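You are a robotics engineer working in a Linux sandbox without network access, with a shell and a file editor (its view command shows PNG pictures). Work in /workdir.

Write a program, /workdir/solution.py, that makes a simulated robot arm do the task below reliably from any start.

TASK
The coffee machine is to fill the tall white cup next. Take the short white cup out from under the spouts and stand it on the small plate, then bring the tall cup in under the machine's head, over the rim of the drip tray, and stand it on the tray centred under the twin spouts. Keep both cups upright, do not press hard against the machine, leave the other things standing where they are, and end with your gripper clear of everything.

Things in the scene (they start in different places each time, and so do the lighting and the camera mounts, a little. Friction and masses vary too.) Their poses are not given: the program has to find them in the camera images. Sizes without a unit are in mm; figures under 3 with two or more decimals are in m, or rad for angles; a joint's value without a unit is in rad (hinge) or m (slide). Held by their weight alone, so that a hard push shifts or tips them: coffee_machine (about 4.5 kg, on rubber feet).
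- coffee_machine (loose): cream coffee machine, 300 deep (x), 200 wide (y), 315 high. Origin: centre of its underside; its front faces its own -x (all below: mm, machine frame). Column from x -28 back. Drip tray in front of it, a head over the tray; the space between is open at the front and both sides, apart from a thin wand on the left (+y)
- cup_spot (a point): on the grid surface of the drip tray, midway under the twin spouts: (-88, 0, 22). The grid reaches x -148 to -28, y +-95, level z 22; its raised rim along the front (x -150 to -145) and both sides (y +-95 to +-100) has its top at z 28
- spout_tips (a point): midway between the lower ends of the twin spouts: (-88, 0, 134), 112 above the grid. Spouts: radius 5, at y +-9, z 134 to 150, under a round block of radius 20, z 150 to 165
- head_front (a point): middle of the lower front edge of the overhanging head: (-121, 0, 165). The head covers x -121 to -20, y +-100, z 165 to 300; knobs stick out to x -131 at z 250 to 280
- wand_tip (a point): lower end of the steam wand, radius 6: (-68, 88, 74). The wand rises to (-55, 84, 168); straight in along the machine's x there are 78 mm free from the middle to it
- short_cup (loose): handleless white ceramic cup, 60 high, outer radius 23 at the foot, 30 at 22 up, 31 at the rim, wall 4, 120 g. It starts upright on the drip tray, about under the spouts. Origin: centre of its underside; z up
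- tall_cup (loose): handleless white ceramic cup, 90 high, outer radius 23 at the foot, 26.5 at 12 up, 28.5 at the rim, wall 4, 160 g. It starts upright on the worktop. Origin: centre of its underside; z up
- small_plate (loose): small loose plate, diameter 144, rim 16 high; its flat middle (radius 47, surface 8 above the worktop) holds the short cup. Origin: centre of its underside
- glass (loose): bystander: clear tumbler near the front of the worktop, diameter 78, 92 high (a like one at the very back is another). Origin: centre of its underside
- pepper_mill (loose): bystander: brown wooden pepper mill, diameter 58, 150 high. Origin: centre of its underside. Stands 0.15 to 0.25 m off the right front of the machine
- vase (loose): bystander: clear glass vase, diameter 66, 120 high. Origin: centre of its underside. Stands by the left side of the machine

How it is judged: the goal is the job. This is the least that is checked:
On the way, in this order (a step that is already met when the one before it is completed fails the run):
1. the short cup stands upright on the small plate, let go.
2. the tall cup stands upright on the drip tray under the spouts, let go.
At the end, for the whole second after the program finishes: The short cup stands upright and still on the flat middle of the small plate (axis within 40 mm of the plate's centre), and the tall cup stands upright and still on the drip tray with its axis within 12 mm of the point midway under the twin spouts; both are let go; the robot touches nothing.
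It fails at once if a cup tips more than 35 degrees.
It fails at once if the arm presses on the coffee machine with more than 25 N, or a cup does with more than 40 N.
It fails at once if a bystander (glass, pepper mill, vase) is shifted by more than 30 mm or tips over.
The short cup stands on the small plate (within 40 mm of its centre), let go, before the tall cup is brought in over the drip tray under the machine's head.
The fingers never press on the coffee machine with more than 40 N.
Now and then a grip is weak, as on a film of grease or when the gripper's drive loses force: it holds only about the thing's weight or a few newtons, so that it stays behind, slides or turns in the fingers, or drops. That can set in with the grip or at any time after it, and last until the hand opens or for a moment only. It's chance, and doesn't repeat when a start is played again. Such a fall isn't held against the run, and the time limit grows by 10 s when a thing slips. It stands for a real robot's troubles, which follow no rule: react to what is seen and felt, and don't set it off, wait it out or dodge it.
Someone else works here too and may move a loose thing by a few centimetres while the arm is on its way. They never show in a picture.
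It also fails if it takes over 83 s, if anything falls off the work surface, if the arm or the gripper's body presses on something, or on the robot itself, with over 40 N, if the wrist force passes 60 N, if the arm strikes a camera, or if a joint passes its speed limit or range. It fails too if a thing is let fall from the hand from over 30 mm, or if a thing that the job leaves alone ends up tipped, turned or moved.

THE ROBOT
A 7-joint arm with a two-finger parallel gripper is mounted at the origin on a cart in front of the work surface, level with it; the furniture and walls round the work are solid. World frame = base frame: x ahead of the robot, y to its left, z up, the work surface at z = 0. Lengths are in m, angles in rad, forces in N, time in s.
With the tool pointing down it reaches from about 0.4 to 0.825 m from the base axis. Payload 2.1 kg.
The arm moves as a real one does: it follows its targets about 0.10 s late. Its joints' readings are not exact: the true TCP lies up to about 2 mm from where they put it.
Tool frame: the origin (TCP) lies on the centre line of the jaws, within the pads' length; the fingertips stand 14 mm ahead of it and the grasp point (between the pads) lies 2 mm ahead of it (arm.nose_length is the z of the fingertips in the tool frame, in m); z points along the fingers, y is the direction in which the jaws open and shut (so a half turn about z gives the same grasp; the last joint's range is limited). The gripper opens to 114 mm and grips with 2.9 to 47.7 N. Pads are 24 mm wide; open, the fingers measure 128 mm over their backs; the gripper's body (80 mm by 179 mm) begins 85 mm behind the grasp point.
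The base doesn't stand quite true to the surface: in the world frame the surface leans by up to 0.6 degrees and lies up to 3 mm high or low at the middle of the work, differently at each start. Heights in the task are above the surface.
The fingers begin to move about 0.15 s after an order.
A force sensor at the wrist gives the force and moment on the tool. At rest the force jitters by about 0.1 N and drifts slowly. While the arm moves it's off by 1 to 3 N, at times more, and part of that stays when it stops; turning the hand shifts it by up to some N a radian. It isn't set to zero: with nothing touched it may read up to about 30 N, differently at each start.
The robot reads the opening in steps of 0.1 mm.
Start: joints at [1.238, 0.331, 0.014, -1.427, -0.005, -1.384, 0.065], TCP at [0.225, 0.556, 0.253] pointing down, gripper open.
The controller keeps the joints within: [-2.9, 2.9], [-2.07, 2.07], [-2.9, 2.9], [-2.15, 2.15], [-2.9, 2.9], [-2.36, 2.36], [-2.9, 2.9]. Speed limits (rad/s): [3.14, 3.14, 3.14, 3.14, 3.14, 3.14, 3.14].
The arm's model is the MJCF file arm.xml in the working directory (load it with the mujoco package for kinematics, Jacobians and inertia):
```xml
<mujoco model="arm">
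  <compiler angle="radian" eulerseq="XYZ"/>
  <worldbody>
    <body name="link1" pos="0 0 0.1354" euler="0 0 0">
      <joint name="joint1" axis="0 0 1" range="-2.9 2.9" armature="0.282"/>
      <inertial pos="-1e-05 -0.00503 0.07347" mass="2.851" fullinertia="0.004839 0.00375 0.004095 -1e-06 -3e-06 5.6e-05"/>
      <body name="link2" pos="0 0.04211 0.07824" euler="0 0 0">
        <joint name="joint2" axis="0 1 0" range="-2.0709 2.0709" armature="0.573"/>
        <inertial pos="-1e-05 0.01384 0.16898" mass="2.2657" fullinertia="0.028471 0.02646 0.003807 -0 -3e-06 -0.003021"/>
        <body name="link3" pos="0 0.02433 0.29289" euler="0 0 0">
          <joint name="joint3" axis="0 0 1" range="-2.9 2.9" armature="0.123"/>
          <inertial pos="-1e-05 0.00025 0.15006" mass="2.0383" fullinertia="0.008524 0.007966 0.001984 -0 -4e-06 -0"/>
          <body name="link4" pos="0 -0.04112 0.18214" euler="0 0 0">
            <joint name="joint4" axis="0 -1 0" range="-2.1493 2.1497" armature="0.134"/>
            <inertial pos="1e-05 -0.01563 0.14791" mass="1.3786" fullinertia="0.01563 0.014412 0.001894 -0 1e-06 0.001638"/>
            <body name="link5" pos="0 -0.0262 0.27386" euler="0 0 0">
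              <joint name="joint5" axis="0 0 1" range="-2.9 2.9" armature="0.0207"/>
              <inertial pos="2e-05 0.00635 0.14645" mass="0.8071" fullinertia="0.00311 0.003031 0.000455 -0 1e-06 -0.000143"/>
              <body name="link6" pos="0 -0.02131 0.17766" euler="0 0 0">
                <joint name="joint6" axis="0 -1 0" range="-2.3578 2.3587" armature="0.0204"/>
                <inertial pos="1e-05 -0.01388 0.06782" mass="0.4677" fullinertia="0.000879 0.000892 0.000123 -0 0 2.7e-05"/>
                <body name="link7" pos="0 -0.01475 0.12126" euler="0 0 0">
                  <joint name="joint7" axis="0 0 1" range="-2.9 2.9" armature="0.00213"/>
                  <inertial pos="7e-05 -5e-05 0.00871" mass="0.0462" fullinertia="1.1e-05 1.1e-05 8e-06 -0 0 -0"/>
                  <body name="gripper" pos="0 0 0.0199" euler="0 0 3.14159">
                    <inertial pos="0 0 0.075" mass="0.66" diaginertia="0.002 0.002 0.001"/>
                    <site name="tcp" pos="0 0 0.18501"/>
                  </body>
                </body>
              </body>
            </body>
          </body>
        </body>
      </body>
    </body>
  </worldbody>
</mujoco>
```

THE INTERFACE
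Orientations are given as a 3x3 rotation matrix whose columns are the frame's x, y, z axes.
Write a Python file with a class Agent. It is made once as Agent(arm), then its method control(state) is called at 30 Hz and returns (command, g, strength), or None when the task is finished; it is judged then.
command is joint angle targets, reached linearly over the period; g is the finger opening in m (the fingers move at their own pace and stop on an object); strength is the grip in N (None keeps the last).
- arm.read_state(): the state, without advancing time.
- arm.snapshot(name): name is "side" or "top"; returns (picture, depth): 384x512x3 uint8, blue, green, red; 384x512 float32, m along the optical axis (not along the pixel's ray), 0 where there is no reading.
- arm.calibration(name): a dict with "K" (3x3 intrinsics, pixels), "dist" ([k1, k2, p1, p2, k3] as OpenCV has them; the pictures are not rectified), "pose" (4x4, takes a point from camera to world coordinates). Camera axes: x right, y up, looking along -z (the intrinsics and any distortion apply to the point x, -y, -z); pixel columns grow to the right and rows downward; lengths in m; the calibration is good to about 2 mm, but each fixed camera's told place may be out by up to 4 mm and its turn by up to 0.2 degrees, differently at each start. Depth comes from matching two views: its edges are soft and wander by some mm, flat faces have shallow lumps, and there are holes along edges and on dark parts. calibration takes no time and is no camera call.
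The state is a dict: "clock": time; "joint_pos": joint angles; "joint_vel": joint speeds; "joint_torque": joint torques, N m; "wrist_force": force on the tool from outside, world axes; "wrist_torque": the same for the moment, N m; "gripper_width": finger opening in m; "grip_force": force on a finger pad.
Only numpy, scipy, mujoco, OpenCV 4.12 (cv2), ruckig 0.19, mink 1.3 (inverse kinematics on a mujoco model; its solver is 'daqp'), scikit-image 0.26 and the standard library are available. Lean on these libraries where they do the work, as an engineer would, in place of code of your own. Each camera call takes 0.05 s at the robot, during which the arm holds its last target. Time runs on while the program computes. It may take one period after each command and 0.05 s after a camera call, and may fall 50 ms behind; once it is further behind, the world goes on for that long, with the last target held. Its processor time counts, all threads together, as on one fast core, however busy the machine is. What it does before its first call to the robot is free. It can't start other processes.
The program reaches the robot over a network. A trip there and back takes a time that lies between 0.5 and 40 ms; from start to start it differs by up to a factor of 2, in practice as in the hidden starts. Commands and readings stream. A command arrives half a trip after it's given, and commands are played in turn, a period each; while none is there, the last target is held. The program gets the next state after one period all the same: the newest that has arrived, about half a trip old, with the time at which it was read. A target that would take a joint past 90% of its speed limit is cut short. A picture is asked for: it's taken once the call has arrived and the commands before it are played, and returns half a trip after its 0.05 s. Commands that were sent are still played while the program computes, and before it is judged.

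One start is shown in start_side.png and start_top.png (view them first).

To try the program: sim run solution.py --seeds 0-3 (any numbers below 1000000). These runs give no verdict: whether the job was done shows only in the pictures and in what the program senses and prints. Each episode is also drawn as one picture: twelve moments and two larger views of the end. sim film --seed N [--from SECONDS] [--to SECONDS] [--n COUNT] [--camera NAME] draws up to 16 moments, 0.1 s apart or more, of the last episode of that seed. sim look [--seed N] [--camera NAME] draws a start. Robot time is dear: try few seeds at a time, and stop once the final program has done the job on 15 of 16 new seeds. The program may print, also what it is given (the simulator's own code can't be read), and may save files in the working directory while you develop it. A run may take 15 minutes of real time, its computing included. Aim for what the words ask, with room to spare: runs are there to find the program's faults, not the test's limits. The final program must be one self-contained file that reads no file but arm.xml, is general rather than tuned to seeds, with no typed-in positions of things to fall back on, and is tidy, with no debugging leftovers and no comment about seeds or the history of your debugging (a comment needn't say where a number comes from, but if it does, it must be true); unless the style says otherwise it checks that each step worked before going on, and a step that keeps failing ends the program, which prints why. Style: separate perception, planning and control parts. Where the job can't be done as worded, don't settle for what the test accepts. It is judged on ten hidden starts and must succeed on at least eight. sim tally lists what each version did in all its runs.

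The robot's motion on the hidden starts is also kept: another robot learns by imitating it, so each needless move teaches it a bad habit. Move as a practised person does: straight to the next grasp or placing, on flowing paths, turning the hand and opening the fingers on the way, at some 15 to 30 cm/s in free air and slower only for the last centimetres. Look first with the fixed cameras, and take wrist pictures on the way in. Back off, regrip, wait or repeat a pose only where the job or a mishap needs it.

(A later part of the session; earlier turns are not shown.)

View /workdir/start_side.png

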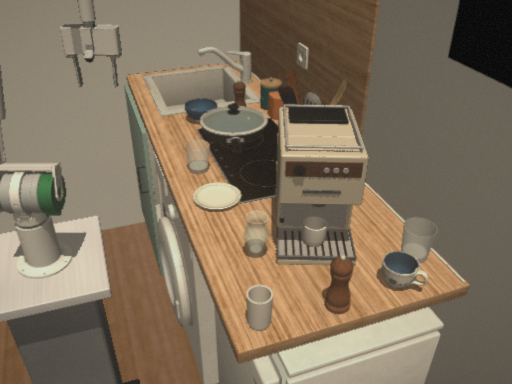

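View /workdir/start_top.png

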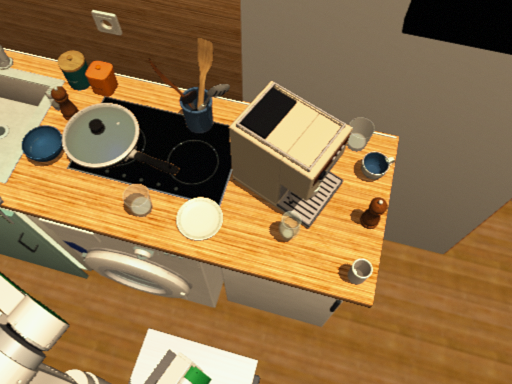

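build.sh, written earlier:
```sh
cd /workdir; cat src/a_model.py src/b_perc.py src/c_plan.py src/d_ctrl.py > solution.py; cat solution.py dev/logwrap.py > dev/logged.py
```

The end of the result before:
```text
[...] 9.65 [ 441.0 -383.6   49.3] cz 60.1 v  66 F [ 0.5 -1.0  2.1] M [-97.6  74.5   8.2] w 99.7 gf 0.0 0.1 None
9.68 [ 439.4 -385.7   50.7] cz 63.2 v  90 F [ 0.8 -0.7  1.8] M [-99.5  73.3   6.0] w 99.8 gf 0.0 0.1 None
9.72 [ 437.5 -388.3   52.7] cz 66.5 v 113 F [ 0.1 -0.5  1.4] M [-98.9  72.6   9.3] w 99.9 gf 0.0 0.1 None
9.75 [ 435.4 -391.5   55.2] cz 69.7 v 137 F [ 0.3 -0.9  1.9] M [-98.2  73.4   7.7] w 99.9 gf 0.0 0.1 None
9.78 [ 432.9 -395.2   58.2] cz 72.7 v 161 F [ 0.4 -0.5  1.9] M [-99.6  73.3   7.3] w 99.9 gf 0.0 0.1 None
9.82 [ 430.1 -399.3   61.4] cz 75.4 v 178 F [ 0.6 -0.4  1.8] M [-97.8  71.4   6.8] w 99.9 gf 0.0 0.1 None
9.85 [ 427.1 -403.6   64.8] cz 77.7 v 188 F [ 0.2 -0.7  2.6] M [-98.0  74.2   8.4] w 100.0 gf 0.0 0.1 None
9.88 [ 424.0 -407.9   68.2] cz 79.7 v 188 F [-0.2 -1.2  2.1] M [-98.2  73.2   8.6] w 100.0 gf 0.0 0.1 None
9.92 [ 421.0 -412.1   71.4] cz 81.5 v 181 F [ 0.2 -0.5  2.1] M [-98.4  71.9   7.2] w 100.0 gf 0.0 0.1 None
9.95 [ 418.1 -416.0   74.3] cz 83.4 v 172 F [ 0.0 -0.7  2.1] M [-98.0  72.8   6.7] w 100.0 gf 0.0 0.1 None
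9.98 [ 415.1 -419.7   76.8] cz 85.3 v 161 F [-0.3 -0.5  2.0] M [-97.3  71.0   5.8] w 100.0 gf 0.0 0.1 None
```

```bash
cd /workdir; cat >> dev/logwrap.py <<'E'
    def summary(s):
        for h in ('short cup', 'tall cup'):
            w = [(x[0]['gripper_width'] * 1e3, x[0]['grip_force']) for x in s._log if x[4] == h]
            if w: w = np.array(w); print(h, 'width %.1f..%.1f gf %.1f..%.1f' % (w[:, 0].min(), w[:, 0].max(), w[:, 1].min(), w[:, 1].max()))
E
sed -i "s/            name = '\/workdir/            s.summary(); name = '\/workdir/" dev/logwrap.py; sh build.sh; sim run dev/logged.py --seeds 1-6
```

```text
seed 1: ran (21.81 s, 0.39 s of it while the program computed)
  peaks (forces smoothed over 0.04 s; joint_speed as a share of its limit): {'wrist_N': 3.04, 'joint_speed': 0.39}
  printed:
    3.8 look ['short cup', 'tall cup'] dM [-1  0 -6] dP [4 0] dS [0 1] dT [0 0]
    7.6 look ['tall cup'] dM [1 0 1] dP [-4 -4] dS [0 0] dT [ 0 -2]
    held short cup [4.2 2.6 1.3]
    landed [0.4 0.1 2.4]
    12.4 look ['short cup', 'tall cup'] dM [ 0  1 -2] dP [0 4] dS [ 0 -3] dT [0 3]
    16.6 look ['short cup'] dM [ 0 -1  2] dP [ 4 -4] dS [ 1 -4] dT [0 0]
    held tall cup [ 0.3  4.2 -0.6]
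    landed [ 0.6 -1.3  0.1]
    20.4 look ['short cup', 'tall cup'] dM [0 0 0] dP [-4  0] dS [1 0] dT [ 5 -5]
    ['short cup', 'tall cup'] 0.006851330853368005 0.007449247479569953
    short cup width 61.5..61.5 gf 24.9..25.0
    tall cup width 55.5..55.6 gf 24.9..24.9
    log /workdir/logs/226438844.pkl
seed 2: ran (23.51 s, 0.38 s of it while the program computed)
  peaks (forces smoothed over 0.04 s; joint_speed as a share of its limit): {'wrist_N': 4.48, 'joint_speed': 0.4}; upsets: ['small_plate was moved 19 mm at 8.6 s']
  printed:
    3.8 look ['short cup', 'tall cup'] dM [ 1 -1 -2] dP [0 0] dS [ 2 -1] dT [ 0 -1]
    9.3 look ['tall cup'] dM [0 0 3] dP [16 -8] dS [0 0] dT [0 1]
    held short cup [ 1.4  1.1 -4.5]
    landed [0.3 0.6 0.6]
    14.5 look ['short cup', 'tall cup'] dM [-1  0 -5] dP [4 0] dS [5 1] dT [-2  3]
    18.1 look ['short cup'] dM [0 0 7] dP [0 0] dS [1 1] dT [0 0]
    held tall cup [-4.1 -0.3  3.1]
    landed [ 1.4 -0.4 -2.4]
    22.2 look ['short cup', 'tall cup'] dM [  0  -1 -11] dP [0 0] dS [-3 -1] dT [ 3 -4]
    ['short cup', 'tall cup'] 0.0017297027846570735 0.005243217234406435
    short cup width 59.6..59.6 gf 24.9..24.9
    tall cup width 56.0..56.1 gf 18.0..25.2
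    log /workdir/logs/226454465.pkl
seed 3: ran (23.57 s, 0.32 s of it while the program computed)
  peaks (forces smoothed over 0.04 s; joint_speed as a share of its limit): {'wrist_N': 3.12, 'joint_speed': 0.44}; upsets: ['small_plate was moved 25 mm at 3.2 s']
  printed:
    3.9 look ['short cup', 'tall cup'] dM [0 0 4] dP [0 0] dS [1 0] dT [-2  2]
    7.5 look ['tall cup'] dM [-1  0  0] dP [-12  28] dS [0 0] dT [ 3 -4]
    held short cup [-1.  -0.1  0. ]
    landed [0.9 0.8 1.5]
    12.9 look ['short cup', 'tall cup'] dM [ 1  0 -5] dP [-4 -4] dS [1 1] dT [-5  3]
    18.1 look ['short cup'] dM [-1 -1  8] dP [0 0] dS [ 3 -1] dT [0 0]
    held tall cup [ 0.1 -0.2 -2.4]
    landed [ 1.1 -0.  -1.5]
    22.2 look ['short cup', 'tall cup'] dM [ 0  1 -3] dP [0 0] dS [-2  1] dT [ 0 -1]
    ['short cup', 'tall cup'] 0.0072125540427639325 0.0020357303004292773
    short cup width 59.8..59.8 gf 24.9..24.9
    tall cup width 54.9..54.9 gf 24.9..24.9
    log /workdir/logs/226440133.pkl
seed 4: ran (23.82 s, 0.32 s of it while the program computed)
  peaks (forces smoothed over 0.04 s; joint_speed as a share of its limit): {'wrist_N': 4.0, 'joint_speed': 0.4}
  printed:
    3.9 look ['short cup', 'tall cup'] dM [ 1 -1 -2] dP [4 0] dS [-2  0] dT [ 0 -4]
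    7.5 look ['tall cup'] dM [-1  0 -9] dP [0 0] dS [0 0] dT [3 1]
    held short cup [-0.3  3.7 -0.3]
    landed [ 0.3 -0.1  3.3]
    13.0 look ['short cup', 'tall cup'] dM [ 0  0 -3] dP [-8  4] dS [1 0] dT [-1  2]
    18.4 look ['short cup'] dM [-1 -1  7] dP [ 8 -4] dS [ 5 -2] dT [0 0]
    held tall cup [-3.6  3.4 -4.8]
    landed [0.9 0.  0.2]
    22.5 look ['short cup'] dM [ 1  1 -1] dP [0 0] dS [1 0] dT [0 0]
    ['short cup'] 0.006783444339793819 0.0011907878787949101
    short cup width 60.8..60.8 gf 25.0..25.1
    tall cup width 54.7..54.7 gf 24.8..24.9
    log /workdir/logs/226444708.pkl
seed 5: ran (23.46 s, 0.33 s of it while the program computed)
  peaks (forces smoothed over 0.04 s; joint_speed as a share of its limit): {'wrist_N': 4.56, 'joint_speed': 0.4}
  printed:
    3.9 look ['short cup', 'tall cup'] dM [-1  0  5] dP [4 0] dS [0 0] dT [ 1 -1]
    7.5 look ['tall cup'] dM [ 0  0 -6] dP [0 0] dS [0 0] dT [0 1]
    held short cup [0.3 3.1 5.7]
    landed [1.  0.6 1.8]
    12.9 look ['short cup', 'tall cup'] dM [0 0 3] dP [-4  0] dS [ 3 -4] dT [ 1 -1]
    18.2 look ['short cup'] dM [ 0  0 -2] dP [4 0] dS [0 0] dT [0 0]
    held tall cup [-1.   2.  -3.2]
    landed [1.1 0.1 0.4]
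    22.1 look ['short cup', 'tall cup'] dM [0 0 1] dP [0 0] dS [ 0 -1] dT [ 3 -1]
    ['short cup', 'tall cup'] 0.00535293126564169 0.0032000255418320627
    short cup width 61.7..61.8 gf 25.0..25.2
    tall cup width 56.1..56.1 gf 25.0..25.0
    log /workdir/logs/226496783.pkl
seed 6: ran (19.41 s, 0.23 s of it while the program computed)
  peaks (forces smoothed over 0.04 s; joint_speed as a share of its limit): {'wrist_N': 4.12, 'joint_speed': 0.4}
  printed:
    3.9 look ['short cup', 'tall cup'] dM [-1 -1 -5] dP [0 0] dS [-1  1] dT [0 2]
    9.4 look ['tall cup'] dM [ 1  1 -2] dP [4 4] dS [0 0] dT [ 0 -1]
    held short cup [-0.8 -1.4  4.4]
    landed [0.3 0.5 0.5]
    14.5 look ['short cup', 'tall cup'] dM [0 0 3] dP [-4 -4] dS [4 4] dT [-2  4]
    interrupted the tall cup was lost
    18.1 look ['short cup'] dM [-1  0 -7] dP [0 0] dS [-2  1] dT [0 0]
    ['short cup'] 0.010330753585494084 0.3199641585405769
    short cup width 61.3..61.3 gf 24.9..24.9
    tall cup width 0.4..56.0 gf 0.0..25.2
    log /workdir/logs/226518952.pkl
seed 1 drawn, picture: /workdir/pics/film_20_1.png
seed 2 drawn, picture: /workdir/pics/film_20_2.png
seed 3 drawn, picture: /workdir/pics/film_20_3.png
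seed 4 drawn, picture: /workdir/pics/film_20_4.png
seed 5 drawn, picture: /workdir/pics/film_20_5.png
seed 6 drawn, picture: /workdir/pics/film_20_6.png
6 run
```

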